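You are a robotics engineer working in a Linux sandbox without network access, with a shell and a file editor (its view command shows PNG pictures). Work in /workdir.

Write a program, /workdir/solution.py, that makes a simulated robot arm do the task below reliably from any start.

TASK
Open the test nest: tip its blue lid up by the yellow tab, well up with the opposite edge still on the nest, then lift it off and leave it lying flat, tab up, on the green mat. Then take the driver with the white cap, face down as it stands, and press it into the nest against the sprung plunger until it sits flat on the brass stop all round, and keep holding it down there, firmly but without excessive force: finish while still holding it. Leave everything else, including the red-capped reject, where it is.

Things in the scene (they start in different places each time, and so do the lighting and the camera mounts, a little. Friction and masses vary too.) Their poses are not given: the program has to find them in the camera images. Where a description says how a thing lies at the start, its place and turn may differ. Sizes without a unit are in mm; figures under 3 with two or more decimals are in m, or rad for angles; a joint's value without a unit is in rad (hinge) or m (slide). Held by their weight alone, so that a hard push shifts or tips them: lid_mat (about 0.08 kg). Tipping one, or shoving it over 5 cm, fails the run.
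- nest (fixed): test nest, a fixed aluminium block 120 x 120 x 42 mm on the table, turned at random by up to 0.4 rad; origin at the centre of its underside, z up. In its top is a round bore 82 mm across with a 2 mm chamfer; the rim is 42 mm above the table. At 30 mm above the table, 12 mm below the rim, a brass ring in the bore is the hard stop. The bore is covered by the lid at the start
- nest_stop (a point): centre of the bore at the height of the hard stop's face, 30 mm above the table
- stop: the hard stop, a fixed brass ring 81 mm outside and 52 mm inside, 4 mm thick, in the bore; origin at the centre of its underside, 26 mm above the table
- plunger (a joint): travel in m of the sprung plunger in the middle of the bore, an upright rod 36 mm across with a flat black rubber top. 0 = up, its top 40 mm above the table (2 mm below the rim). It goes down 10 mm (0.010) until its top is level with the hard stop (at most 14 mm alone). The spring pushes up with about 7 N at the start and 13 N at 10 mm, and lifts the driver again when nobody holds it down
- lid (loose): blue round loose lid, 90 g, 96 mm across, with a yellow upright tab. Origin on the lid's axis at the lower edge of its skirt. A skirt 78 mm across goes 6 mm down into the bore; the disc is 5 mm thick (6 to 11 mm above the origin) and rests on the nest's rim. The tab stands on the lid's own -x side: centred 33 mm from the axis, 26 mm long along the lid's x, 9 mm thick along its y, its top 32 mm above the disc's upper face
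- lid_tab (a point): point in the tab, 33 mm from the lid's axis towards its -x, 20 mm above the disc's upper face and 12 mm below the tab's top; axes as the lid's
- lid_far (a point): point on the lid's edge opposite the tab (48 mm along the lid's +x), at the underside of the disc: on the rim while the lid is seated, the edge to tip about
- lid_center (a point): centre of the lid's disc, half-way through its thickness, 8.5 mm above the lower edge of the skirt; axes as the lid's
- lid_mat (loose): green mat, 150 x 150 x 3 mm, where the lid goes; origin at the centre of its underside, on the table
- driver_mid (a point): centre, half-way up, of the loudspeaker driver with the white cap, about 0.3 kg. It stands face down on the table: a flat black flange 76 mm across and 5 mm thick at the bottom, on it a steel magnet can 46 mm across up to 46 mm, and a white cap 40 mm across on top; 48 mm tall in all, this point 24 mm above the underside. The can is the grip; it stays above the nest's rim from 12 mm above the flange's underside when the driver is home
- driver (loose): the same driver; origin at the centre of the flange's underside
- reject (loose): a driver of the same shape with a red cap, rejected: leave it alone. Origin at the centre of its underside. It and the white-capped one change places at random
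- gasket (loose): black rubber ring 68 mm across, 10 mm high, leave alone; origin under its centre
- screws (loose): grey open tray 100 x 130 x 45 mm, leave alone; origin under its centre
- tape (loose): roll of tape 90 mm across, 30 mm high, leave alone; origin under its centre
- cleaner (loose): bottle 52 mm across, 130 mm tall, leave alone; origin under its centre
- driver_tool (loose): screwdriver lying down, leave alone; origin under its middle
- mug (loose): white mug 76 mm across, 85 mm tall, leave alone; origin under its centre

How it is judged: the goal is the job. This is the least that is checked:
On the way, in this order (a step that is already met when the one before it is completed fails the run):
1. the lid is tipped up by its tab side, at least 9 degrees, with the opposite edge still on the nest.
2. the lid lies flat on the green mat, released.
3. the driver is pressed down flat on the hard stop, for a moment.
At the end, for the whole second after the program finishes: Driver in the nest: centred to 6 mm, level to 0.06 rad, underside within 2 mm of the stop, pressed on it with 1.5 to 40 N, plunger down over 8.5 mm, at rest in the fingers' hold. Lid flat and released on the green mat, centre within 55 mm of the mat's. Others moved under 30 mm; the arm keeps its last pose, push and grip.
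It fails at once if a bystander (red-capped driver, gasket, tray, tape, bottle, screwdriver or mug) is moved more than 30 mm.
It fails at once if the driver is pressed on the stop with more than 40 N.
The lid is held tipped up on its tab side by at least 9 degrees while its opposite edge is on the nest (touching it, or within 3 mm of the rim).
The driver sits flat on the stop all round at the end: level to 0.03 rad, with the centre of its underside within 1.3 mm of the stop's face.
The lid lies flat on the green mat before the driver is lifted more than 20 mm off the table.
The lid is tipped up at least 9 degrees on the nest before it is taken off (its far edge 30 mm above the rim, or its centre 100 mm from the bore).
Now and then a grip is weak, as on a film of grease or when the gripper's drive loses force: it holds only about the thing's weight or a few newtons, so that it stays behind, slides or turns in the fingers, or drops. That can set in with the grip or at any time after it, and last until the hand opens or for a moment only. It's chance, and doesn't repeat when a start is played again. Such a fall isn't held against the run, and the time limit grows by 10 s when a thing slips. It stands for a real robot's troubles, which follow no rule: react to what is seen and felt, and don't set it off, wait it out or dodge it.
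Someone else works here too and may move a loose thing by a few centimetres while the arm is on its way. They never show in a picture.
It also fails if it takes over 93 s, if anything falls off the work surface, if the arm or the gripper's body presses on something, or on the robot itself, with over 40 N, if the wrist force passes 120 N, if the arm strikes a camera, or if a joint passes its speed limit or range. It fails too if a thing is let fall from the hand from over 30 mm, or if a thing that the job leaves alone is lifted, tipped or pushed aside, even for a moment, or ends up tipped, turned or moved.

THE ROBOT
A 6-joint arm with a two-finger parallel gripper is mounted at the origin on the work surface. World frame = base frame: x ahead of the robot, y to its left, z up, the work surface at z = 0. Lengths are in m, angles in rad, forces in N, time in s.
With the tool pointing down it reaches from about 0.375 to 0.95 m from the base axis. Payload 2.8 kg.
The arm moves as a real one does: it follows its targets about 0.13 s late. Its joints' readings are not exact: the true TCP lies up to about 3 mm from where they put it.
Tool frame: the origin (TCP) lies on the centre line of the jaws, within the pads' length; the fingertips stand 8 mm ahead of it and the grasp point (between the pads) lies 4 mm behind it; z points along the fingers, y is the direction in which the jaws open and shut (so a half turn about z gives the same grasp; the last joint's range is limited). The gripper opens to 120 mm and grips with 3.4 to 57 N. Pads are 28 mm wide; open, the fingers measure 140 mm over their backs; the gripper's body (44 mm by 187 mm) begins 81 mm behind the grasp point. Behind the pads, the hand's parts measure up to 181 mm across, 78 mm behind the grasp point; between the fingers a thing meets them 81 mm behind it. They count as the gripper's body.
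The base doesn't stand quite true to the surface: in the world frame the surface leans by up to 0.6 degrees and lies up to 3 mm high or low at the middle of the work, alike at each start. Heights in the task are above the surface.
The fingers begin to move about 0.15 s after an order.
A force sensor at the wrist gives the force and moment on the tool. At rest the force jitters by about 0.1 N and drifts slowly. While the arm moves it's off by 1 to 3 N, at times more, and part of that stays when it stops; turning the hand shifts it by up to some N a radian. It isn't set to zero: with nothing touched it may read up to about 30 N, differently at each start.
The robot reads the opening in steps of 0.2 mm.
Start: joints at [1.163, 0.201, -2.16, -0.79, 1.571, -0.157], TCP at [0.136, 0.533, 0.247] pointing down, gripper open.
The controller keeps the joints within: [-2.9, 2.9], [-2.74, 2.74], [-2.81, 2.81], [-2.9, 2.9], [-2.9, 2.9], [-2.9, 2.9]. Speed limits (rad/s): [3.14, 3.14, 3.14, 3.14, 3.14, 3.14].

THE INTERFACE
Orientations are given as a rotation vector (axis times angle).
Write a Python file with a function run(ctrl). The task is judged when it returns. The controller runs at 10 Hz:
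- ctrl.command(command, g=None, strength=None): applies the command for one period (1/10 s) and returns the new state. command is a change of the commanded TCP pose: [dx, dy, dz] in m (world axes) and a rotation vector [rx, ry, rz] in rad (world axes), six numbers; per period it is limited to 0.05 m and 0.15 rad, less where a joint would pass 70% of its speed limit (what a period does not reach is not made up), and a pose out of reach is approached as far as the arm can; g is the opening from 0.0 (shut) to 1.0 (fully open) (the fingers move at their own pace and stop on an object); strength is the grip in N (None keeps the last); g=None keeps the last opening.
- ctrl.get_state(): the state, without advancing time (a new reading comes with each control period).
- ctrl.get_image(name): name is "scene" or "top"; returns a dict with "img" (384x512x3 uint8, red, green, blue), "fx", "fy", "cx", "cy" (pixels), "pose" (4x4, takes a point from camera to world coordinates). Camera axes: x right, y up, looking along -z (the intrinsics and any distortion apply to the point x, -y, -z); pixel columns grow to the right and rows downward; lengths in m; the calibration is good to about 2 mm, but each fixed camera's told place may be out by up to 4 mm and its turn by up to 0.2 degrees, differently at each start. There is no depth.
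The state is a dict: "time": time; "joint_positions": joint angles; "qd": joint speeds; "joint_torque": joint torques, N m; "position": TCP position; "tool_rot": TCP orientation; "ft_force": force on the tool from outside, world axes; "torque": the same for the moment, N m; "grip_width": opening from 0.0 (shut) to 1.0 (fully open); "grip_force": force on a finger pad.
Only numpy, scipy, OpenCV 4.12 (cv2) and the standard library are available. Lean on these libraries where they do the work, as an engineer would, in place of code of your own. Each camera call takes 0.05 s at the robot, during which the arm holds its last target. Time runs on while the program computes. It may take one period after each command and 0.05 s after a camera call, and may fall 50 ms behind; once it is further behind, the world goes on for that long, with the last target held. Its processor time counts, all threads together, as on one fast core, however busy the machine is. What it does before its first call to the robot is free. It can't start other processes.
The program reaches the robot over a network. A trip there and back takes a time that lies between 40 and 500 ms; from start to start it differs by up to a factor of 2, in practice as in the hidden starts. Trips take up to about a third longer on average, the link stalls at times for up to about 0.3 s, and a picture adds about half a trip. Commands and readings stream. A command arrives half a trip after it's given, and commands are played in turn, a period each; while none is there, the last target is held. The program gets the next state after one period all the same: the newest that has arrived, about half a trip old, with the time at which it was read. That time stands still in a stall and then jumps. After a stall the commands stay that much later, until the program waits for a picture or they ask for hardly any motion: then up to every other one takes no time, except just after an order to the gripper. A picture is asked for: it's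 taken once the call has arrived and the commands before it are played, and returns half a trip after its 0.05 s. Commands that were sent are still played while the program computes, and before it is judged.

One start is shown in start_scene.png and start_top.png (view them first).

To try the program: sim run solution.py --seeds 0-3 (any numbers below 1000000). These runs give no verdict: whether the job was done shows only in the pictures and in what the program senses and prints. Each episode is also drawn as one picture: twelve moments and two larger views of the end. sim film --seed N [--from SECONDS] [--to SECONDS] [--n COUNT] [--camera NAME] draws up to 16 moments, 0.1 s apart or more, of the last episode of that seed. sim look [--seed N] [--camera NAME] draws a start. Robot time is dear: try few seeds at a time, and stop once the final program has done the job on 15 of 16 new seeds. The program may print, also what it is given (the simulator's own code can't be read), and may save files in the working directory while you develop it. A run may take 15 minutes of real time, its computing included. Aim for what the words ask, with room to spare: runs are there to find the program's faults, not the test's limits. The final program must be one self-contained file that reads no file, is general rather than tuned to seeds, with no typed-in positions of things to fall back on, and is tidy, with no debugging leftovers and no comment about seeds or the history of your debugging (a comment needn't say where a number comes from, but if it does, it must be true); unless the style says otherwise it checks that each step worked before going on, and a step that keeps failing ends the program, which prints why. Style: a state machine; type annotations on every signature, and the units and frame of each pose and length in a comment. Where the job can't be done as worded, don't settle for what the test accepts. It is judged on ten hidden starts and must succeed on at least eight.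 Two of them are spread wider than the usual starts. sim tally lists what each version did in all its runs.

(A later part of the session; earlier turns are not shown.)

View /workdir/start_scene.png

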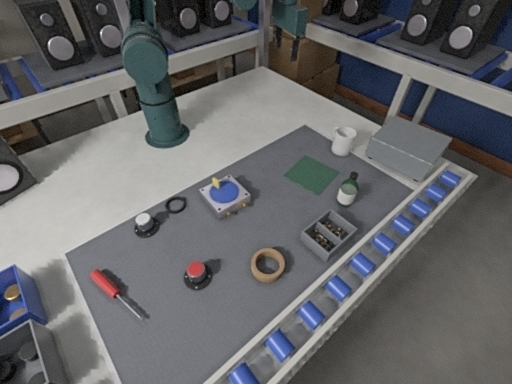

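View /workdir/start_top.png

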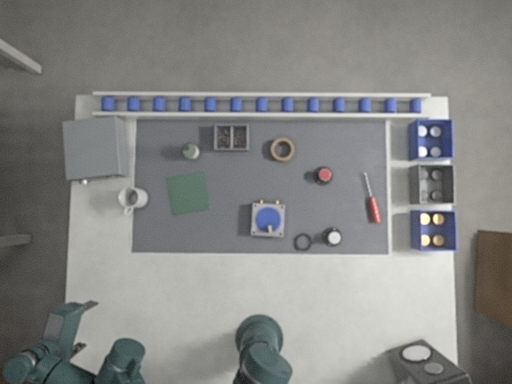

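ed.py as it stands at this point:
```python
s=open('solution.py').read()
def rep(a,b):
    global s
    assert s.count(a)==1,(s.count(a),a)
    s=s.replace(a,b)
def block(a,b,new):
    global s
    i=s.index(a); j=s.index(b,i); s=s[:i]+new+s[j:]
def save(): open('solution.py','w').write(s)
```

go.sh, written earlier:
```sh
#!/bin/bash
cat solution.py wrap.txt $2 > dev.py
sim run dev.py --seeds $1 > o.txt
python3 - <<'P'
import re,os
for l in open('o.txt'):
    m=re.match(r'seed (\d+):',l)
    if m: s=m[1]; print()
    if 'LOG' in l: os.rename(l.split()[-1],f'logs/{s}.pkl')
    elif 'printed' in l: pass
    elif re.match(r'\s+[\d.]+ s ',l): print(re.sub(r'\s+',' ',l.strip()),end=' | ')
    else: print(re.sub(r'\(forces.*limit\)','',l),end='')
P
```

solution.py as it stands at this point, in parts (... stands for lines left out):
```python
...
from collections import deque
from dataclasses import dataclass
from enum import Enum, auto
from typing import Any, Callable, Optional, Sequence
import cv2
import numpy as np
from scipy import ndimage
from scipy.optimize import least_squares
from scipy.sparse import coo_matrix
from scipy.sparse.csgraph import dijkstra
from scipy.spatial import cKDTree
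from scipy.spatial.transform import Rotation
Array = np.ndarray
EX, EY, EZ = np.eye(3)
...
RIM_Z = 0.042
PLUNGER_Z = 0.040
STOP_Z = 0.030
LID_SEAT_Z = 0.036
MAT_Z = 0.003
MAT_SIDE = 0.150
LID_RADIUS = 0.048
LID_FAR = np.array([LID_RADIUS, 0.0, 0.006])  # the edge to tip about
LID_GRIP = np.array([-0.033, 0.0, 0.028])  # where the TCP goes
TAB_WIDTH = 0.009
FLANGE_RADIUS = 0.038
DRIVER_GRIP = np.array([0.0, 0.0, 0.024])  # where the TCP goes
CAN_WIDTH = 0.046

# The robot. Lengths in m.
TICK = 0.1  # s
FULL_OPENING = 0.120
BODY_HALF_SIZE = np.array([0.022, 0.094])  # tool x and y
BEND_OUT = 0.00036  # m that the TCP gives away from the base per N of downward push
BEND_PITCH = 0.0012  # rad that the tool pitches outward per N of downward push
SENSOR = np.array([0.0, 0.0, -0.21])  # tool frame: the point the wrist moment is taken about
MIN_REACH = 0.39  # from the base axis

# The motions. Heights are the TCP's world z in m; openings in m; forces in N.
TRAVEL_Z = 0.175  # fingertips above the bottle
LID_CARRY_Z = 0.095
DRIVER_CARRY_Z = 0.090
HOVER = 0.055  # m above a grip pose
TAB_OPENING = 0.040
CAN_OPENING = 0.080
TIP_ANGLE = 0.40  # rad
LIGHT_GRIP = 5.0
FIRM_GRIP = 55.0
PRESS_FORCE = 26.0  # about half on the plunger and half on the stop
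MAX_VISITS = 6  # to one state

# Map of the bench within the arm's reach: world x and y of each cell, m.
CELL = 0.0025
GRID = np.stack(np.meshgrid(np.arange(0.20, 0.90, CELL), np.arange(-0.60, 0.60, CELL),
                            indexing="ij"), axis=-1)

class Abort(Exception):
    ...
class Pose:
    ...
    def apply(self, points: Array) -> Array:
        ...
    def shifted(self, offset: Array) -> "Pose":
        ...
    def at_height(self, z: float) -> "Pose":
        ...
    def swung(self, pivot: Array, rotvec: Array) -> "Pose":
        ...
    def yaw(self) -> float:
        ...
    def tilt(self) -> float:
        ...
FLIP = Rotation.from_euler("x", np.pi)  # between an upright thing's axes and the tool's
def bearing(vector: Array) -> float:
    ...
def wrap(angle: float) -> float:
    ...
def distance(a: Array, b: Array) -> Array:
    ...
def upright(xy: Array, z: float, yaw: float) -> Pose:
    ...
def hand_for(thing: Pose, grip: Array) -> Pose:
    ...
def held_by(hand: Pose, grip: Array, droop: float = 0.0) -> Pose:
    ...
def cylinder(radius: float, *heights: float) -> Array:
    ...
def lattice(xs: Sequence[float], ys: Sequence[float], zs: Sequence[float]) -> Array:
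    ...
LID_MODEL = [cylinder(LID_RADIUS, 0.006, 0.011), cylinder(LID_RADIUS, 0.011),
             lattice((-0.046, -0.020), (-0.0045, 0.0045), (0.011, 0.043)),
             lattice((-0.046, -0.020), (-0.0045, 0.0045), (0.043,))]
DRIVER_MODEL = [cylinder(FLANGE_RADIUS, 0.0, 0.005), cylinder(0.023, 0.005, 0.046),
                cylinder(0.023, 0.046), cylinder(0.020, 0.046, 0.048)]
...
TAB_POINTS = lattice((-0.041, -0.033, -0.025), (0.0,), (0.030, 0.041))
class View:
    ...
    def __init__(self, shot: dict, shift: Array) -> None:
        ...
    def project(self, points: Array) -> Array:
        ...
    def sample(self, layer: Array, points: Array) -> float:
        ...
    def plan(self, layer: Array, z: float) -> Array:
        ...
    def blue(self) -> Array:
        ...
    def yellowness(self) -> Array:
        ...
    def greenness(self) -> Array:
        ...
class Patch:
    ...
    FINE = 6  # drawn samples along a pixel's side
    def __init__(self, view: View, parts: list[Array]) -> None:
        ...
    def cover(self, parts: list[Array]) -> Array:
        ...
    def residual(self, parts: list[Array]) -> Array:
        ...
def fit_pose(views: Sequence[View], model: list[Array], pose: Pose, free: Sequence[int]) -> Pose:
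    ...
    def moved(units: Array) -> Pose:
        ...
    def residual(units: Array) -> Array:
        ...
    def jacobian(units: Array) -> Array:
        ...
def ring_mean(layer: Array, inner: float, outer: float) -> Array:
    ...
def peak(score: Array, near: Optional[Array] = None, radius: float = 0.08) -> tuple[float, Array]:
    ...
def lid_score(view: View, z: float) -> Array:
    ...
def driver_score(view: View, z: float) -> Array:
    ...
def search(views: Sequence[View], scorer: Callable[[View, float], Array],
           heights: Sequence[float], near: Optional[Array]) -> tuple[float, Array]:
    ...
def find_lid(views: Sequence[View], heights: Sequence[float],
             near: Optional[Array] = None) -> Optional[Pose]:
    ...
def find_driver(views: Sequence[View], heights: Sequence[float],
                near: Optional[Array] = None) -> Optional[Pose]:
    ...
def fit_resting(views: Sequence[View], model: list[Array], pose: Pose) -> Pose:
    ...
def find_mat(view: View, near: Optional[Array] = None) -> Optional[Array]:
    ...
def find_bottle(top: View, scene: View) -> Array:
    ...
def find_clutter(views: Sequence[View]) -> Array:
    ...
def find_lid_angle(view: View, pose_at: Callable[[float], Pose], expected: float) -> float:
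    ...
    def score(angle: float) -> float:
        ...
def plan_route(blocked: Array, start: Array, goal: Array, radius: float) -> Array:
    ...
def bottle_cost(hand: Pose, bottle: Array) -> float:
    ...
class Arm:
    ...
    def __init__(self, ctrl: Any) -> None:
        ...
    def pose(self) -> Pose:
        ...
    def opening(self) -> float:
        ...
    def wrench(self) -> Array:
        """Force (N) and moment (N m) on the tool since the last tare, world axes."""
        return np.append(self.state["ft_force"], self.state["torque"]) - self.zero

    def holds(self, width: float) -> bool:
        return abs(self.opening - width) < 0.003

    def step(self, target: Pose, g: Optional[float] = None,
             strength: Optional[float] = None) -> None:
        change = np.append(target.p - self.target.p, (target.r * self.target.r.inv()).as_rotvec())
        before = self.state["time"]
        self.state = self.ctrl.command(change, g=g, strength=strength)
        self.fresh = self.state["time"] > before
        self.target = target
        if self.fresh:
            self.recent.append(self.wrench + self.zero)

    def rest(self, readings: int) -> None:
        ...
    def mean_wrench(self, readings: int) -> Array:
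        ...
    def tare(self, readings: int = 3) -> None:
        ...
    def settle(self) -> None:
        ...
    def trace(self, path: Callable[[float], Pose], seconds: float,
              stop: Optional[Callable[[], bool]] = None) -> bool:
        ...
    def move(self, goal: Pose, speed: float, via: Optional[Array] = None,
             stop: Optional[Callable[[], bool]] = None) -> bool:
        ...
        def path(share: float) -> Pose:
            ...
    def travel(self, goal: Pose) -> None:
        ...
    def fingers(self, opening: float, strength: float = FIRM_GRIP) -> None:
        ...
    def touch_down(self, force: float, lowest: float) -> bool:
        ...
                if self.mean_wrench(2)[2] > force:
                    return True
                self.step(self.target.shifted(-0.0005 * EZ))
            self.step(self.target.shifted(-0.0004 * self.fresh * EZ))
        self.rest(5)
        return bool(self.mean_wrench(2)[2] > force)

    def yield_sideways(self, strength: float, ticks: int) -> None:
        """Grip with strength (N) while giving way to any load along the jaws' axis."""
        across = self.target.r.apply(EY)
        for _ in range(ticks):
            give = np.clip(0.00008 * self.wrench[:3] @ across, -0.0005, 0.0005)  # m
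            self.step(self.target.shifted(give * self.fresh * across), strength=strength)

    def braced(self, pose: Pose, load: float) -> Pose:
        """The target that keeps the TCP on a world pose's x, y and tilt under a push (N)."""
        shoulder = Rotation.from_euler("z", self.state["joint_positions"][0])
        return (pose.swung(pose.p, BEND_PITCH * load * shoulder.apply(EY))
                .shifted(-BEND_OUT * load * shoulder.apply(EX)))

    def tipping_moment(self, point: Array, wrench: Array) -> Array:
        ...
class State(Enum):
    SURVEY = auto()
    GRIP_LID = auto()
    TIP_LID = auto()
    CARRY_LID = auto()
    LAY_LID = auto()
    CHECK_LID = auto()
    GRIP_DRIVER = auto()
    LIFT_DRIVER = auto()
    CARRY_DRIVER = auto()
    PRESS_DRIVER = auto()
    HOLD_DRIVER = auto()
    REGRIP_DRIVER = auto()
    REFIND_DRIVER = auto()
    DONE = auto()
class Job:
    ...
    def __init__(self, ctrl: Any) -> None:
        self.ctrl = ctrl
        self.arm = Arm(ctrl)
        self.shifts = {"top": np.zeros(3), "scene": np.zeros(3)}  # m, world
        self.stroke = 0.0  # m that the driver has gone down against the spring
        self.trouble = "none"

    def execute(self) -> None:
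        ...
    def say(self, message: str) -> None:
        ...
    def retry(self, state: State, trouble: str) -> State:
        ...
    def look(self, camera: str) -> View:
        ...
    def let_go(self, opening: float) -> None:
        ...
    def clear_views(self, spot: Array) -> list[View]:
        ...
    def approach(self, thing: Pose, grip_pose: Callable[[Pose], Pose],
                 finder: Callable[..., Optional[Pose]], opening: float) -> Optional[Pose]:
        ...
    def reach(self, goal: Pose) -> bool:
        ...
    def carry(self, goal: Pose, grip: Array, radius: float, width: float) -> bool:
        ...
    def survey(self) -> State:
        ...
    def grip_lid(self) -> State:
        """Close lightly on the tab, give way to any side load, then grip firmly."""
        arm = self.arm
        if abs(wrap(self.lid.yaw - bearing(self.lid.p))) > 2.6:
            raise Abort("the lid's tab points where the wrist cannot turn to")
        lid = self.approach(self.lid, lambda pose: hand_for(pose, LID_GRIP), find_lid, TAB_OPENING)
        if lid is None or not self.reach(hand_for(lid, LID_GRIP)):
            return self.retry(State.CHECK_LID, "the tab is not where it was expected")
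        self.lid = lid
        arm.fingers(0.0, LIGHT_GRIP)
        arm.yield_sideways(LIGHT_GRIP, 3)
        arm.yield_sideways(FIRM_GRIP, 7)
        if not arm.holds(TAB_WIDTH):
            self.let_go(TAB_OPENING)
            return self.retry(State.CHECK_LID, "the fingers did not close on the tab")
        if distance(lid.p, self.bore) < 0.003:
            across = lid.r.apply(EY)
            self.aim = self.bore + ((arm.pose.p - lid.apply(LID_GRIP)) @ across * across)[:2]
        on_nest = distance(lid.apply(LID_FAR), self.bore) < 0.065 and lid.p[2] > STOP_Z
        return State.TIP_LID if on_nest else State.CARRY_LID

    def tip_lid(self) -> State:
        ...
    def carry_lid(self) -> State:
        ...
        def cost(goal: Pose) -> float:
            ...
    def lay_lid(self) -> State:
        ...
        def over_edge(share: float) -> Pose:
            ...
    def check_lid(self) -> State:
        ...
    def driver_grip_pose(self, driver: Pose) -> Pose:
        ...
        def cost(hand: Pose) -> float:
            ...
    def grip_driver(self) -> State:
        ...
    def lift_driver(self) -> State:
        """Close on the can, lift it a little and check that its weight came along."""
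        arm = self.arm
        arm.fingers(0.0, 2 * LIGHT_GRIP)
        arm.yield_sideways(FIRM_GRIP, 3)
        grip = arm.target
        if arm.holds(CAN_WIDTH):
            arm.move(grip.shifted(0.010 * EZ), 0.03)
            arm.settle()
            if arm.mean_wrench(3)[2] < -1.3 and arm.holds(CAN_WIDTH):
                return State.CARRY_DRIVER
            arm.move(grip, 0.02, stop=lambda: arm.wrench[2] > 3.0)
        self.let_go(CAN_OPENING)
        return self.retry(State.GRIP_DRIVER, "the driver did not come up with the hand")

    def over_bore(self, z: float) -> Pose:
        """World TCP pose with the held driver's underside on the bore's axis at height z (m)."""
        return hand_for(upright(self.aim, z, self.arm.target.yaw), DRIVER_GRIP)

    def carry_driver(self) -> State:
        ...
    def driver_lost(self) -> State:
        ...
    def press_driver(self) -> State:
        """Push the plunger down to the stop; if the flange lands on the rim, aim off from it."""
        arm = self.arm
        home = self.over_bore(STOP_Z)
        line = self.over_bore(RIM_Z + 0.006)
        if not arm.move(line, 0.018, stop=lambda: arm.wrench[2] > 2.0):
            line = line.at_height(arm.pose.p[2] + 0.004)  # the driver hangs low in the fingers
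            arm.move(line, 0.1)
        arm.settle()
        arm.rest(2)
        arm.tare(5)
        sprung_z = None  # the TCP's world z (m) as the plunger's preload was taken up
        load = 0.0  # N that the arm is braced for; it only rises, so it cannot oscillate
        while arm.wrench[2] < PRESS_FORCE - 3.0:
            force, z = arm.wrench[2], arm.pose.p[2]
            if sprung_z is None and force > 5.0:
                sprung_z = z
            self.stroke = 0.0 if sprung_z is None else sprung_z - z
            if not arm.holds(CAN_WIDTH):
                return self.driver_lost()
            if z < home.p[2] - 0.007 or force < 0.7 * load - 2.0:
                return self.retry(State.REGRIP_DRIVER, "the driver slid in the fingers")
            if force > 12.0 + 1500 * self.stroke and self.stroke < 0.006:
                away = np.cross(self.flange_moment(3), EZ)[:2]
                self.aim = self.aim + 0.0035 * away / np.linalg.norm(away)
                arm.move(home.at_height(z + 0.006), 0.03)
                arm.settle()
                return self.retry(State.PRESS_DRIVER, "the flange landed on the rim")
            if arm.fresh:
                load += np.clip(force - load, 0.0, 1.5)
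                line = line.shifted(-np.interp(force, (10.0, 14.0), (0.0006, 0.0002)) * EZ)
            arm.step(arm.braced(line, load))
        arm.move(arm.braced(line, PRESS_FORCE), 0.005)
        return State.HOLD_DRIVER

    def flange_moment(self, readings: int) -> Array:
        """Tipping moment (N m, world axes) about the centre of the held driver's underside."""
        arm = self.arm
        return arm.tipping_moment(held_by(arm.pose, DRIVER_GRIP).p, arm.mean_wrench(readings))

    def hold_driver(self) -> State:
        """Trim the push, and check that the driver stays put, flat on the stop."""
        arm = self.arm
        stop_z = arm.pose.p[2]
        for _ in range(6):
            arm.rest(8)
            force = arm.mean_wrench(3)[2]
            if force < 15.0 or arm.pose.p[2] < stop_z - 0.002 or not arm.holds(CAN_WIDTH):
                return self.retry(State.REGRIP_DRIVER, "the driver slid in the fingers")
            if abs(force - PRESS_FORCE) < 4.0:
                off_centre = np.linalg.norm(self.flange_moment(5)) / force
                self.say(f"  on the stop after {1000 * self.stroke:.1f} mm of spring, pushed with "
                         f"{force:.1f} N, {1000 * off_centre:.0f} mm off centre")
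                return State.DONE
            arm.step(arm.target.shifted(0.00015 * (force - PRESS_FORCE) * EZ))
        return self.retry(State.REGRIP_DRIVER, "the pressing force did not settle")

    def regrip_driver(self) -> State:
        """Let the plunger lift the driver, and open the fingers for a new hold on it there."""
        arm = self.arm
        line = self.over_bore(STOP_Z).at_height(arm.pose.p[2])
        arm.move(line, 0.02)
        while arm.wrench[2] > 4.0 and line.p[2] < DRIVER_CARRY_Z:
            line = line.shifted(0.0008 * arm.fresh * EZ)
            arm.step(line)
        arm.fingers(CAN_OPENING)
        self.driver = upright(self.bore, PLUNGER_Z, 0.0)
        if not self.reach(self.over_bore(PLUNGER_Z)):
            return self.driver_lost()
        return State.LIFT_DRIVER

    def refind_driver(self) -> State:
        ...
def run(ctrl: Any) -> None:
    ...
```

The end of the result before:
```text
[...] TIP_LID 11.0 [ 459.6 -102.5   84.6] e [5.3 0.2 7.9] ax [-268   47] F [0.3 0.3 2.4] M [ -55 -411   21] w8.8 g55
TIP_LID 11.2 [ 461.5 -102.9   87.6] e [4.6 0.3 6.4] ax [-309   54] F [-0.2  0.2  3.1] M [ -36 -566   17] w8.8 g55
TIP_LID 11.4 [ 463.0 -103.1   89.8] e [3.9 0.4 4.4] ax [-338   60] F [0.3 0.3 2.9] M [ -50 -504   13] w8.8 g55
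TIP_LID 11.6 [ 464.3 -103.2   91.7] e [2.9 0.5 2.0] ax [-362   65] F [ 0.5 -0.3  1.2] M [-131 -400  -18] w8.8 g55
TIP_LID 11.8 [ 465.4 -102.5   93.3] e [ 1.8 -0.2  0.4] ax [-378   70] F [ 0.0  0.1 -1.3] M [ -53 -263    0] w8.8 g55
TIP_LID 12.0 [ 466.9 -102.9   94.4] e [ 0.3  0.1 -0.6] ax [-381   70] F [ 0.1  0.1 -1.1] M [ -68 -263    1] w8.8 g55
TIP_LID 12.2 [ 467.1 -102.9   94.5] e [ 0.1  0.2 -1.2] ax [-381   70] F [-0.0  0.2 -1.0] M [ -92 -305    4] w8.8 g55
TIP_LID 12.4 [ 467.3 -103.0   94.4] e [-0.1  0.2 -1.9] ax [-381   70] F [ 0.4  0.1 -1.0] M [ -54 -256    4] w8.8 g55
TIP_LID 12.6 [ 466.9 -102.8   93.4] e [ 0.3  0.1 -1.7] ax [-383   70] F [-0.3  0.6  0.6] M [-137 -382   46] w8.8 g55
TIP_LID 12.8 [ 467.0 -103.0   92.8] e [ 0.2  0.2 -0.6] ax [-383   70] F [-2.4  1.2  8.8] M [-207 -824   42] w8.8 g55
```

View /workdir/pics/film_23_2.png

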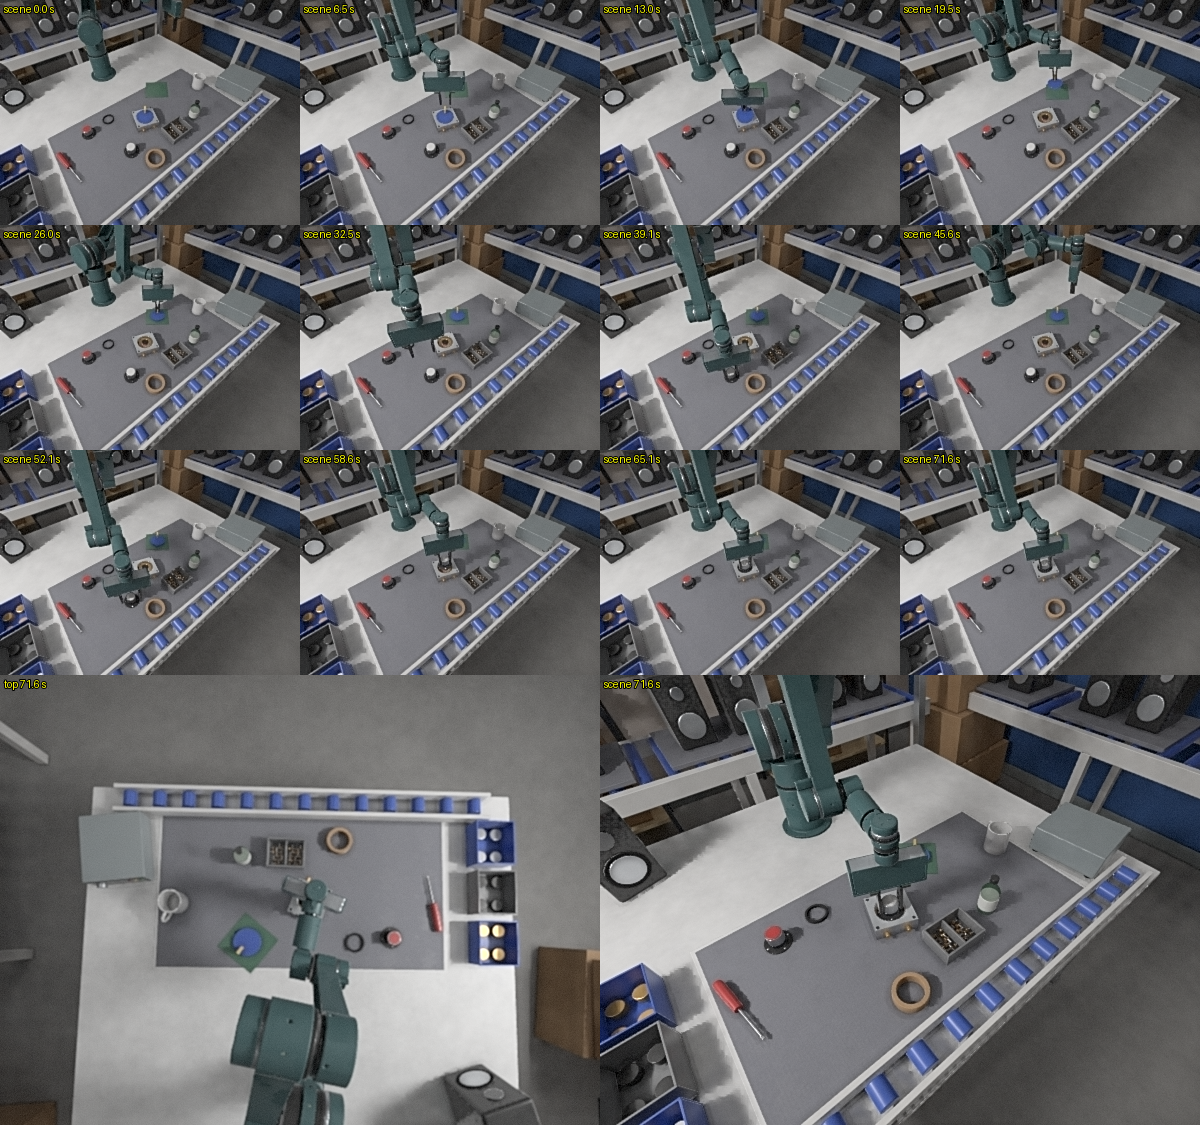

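```bash
cd /workdir; python3 - <<'E'
from ed import *
rep("PRESS_FORCE = 26.0  # about half on the plunger and half on the stop\n","STOP_FORCE = (7.0, 24.0)  # least and most on the stop, over and above the spring's push\n")
rep("CAN_WIDTH = 0.046\n","CAN_WIDTH = 0.046\nSPRING_RATE = 600.0  # N/m\nSPRING_AT_STOP = 13.0  # N, nominal\n")
rep("BEND_OUT = 0.00036","BEND_OUT = 0.00033")
rep("BEND_PITCH = 0.0012","BEND_PITCH = 0.0011")
rep("""    def step(self, target""","""    def holds_firmly(self, width: float) -> bool:
        return self.holds(width) and self.state["grip_force"] > 0.8 * FIRM_GRIP

    def step(self, target""")
rep("""        if not arm.holds(TAB_WIDTH):
            self.let_go(TAB_OPENING)
            return self.retry(State.CHECK_LID, "the fingers did not close on the tab")""","""        if not arm.holds_firmly(TAB_WIDTH):
            self.let_go(TAB_OPENING)
            return self.retry(State.CHECK_LID, "the fingers have no firm hold of the tab")""")
rep("arm.yield_sideways(FIRM_GRIP, 7)","arm.yield_sideways(FIRM_GRIP, 9)")
block("    def yield_sideways(","    def braced(",'''    def yield_sideways(self, strength: float, readings: int) -> None:
        """Grip with strength (N) while giving way to any load along the jaws' axis."""
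        across = self.target.r.apply(EY)
        self.step(self.target, strength=strength)
        while readings > 0:
            give = np.clip(0.00012 * self.wrench[:3] @ across, -0.0005, 0.0005)  # m
            self.step(self.target.shifted(give * self.fresh * across))
            readings -= self.fresh

''')
rep("arm.mean_wrench(3)[2] < -1.3 and arm.holds(CAN_WIDTH)","arm.mean_wrench(3)[2] < -1.3 and arm.holds_firmly(CAN_WIDTH)")
rep("the driver did not come up with the hand","the driver did not come up in a firm hold")
rep("""        return hand_for(upright(self.aim, z, self.arm.target.yaw), DRIVER_GRIP)
""","""        driver = upright(self.aim, z, self.arm.target.yaw)
        return hand_for(driver.swung(driver.p, self.lean), DRIVER_GRIP)
""")
rep("""        self.stroke = 0.0  # m that the driver has gone down against the spring
""","""        self.spring = SPRING_AT_STOP  # N with the driver on the stop, as felt
        self.lean = np.zeros(3)  # rotation vector (rad, world) of the stop's face, as felt
""")
block("        while arm.wrench[2] < PRESS_FORCE","    def flange_moment",'''        while True:
            force, z = arm.wrench[2], arm.pose.p[2]
            if sprung_z is None and force > 4.5:
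                sprung_z = z
            stroke = 0.0 if sprung_z is None else sprung_z - z  # m
            if not arm.holds(CAN_WIDTH):
                return self.driver_lost()
            if z < home.p[2] - 0.008 or force < 0.6 * load - 2.0:
                return self.retry(State.REGRIP_DRIVER, "the driver slid in the fingers")
            if stroke < 0.0075:
                self.spring = arm.mean_wrench(3)[2] + SPRING_RATE * (PLUNGER_Z - STOP_Z - stroke)
                if force > 12.0 + 1500 * stroke:
                    return self.aim_off(z)
            elif force > self.spring + 4.0:
                return State.HOLD_DRIVER
            if arm.fresh:
                load += np.clip(force - load, 0.0, 1.5)
                line = line.shifted(-np.interp(stroke, (0.004, 0.008), (0.0007, 0.00025)) * EZ)
            arm.step(arm.braced(line, load))

    def aim_off(self, z: float) -> State:
        """Back off from the rim, met at TCP height z (m), and move the aim away from the touch."""
        away = np.cross(self.flange_moment(3), EZ)[:2]
        self.arm.move(self.over_bore(RIM_Z).at_height(z + 0.006), 0.03)
        self.aim = self.aim + 0.0035 * away / np.linalg.norm(away)
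        self.arm.settle()
        return self.retry(State.PRESS_DRIVER, "the flange landed on the rim")

''')
block("    def hold_driver(","    def regrip_driver(",'''    def hold_driver(self) -> State:
        """Trim the push, and check that the driver stays put, flat on the stop."""
        arm = self.arm
        stop_z = arm.pose.p[2]  # m, world
        for _ in range(10):
            arm.rest(8)
            force = arm.mean_wrench(3)[2] - self.spring  # N on the stop
            if force < 1.0 or arm.pose.p[2] < stop_z - 0.002 or not arm.holds_firmly(CAN_WIDTH):
                return self.retry(State.REGRIP_DRIVER, "the hold on the driver gave way")
            if not STOP_FORCE[0] < force < STOP_FORCE[1]:
                arm.step(arm.target.shifted(0.0005 * np.sign(force - np.mean(STOP_FORCE)) * EZ))
                continue
            # A flange that touches on one side only carries the whole load at its edge.
            moment = self.flange_moment(4)
            size = np.linalg.norm(moment)
            if size > FLANGE_RADIUS * force + 0.1:
                self.lean = self.lean + 0.008 * moment / size
                return self.retry(State.REGRIP_DRIVER, "the driver meets the stop on one side only")
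            self.say(f"  {force:.1f} N on the stop, {1000 * size / force:.0f} mm off its centre, "
                     f"and {self.spring:.1f} N on the spring")
            return State.DONE
        return self.retry(State.REGRIP_DRIVER, "the pressing force did not settle")

''')
rep("""            arm.step(line)
        arm.fingers(CAN_OPENING)""","""            arm.step(line)
        arm.move(line.at_height(arm.pose.p[2] - 0.001), 0.03)
        arm.fingers(CAN_OPENING)""")
save()
E
./go.sh 3-6
```

```text

seed 3: ran (47.65 s, 0.85 s of it while the program computed)
  peaks : {'wrist_N': 24.97, 'joint_speed': 0.31}; upsets: ['lid_mat was moved 25 mm at 2.6 s']
0.0 s SURVEY | 0.0 s GRIP_LID | 9.3 s TIP_LID | 13.4 s tipped by about 23 degrees, far edge on the nest | 13.4 s CARRY_LID | 18.8 s LAY_LID | 18.8 s the mat has moved by 22 mm | 25.5 s CHECK_LID | 28.4 s the lid lies 10 mm from the mat's centre, 1 mm high, tilted by 0.00 rad | 28.4 s GRIP_DRIVER | 34.0 s LIFT_DRIVER | 36.3 s CARRY_DRIVER | 39.2 s PRESS_DRIVER | 45.2 s HOLD_DRIVER | 46.0 s 14.3 N on the stop, 29 mm off its centre, and 12.2 N on the spring | 46.0 s done: holding the driver on the stop | 
seed 4: ran (49.14 s, 0.86 s of it while the program computed)
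  peaks : {'wrist_N': 22.7, 'joint_speed': 0.41}
0.0 s SURVEY | 0.0 s GRIP_LID | 9.9 s TIP_LID | 14.0 s tipped by about 23 degrees, far edge on the nest | 14.0 s CARRY_LID | 18.4 s LAY_LID | 24.8 s CHECK_LID | 27.9 s the lid lies 7 mm from the mat's centre, 5 mm high, tilted by 0.00 rad | 27.9 s GRIP_DRIVER | 33.6 s LIFT_DRIVER | 36.1 s CARRY_DRIVER | 40.8 s PRESS_DRIVER | 46.8 s HOLD_DRIVER | 47.5 s 10.8 N on the stop, 36 mm off its centre, and 12.6 N on the spring | 47.5 s done: holding the driver on the stop | 
seed 5: ran (50.16 s, 0.87 s of it while the program computed)
  peaks : {'wrist_N': 23.7, 'joint_speed': 0.46}
0.0 s SURVEY | 0.0 s GRIP_LID | 10.1 s TIP_LID | 14.4 s tipped by about 23 degrees, far edge on the nest | 14.4 s CARRY_LID | 20.6 s LAY_LID | 26.9 s CHECK_LID | 30.0 s the lid lies 6 mm from the mat's centre, 4 mm high, tilted by 0.00 rad | 30.0 s GRIP_DRIVER | 36.0 s LIFT_DRIVER | 38.6 s CARRY_DRIVER | 41.6 s PRESS_DRIVER | 47.7 s HOLD_DRIVER | 48.5 s 11.8 N on the stop, 35 mm off its centre, and 12.4 N on the spring | 48.5 s done: holding the driver on the stop | 
seed 6: ran (61.99 s, 1.5 s of it while the program computed)
  peaks : {'wrist_N': 24.32, 'joint_speed': 0.38}
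0.0 s SURVEY | 0.0 s GRIP_LID | 10.9 s the fingers have no firm hold of the tab | 10.9 s CHECK_LID | 13.7 s the lid lies 341 mm from the mat's centre, 34 mm high, tilted by 0.00 rad | 13.7 s GRIP_LID | 22.7 s TIP_LID | 26.5 s tipped by about 23 degrees, far edge on the nest | 26.5 s CARRY_LID | 31.7 s LAY_LID | 38.9 s CHECK_LID | 41.9 s the lid lies 5 mm from the mat's centre, 3 mm high, tilted by 0.00 rad | 41.9 s GRIP_DRIVER | 47.8 s LIFT_DRIVER | 50.1 s CARRY_DRIVER | 53.8 s PRESS_DRIVER | 59.6 s HOLD_DRIVER | 60.4 s 12.4 N on the stop, 30 mm off its centre, and 12.7 N on the spring | 60.4 s done: holding the driver on the stop | seed 3 drawn, picture: /workdir/pics/film_27_3.png
seed 4 drawn, picture: /workdir/pics/film_27_4.png
seed 5 drawn, picture: /workdir/pics/film_27_5.png
seed 6 drawn, picture: /workdir/pics/film_27_6.png
4 run
```

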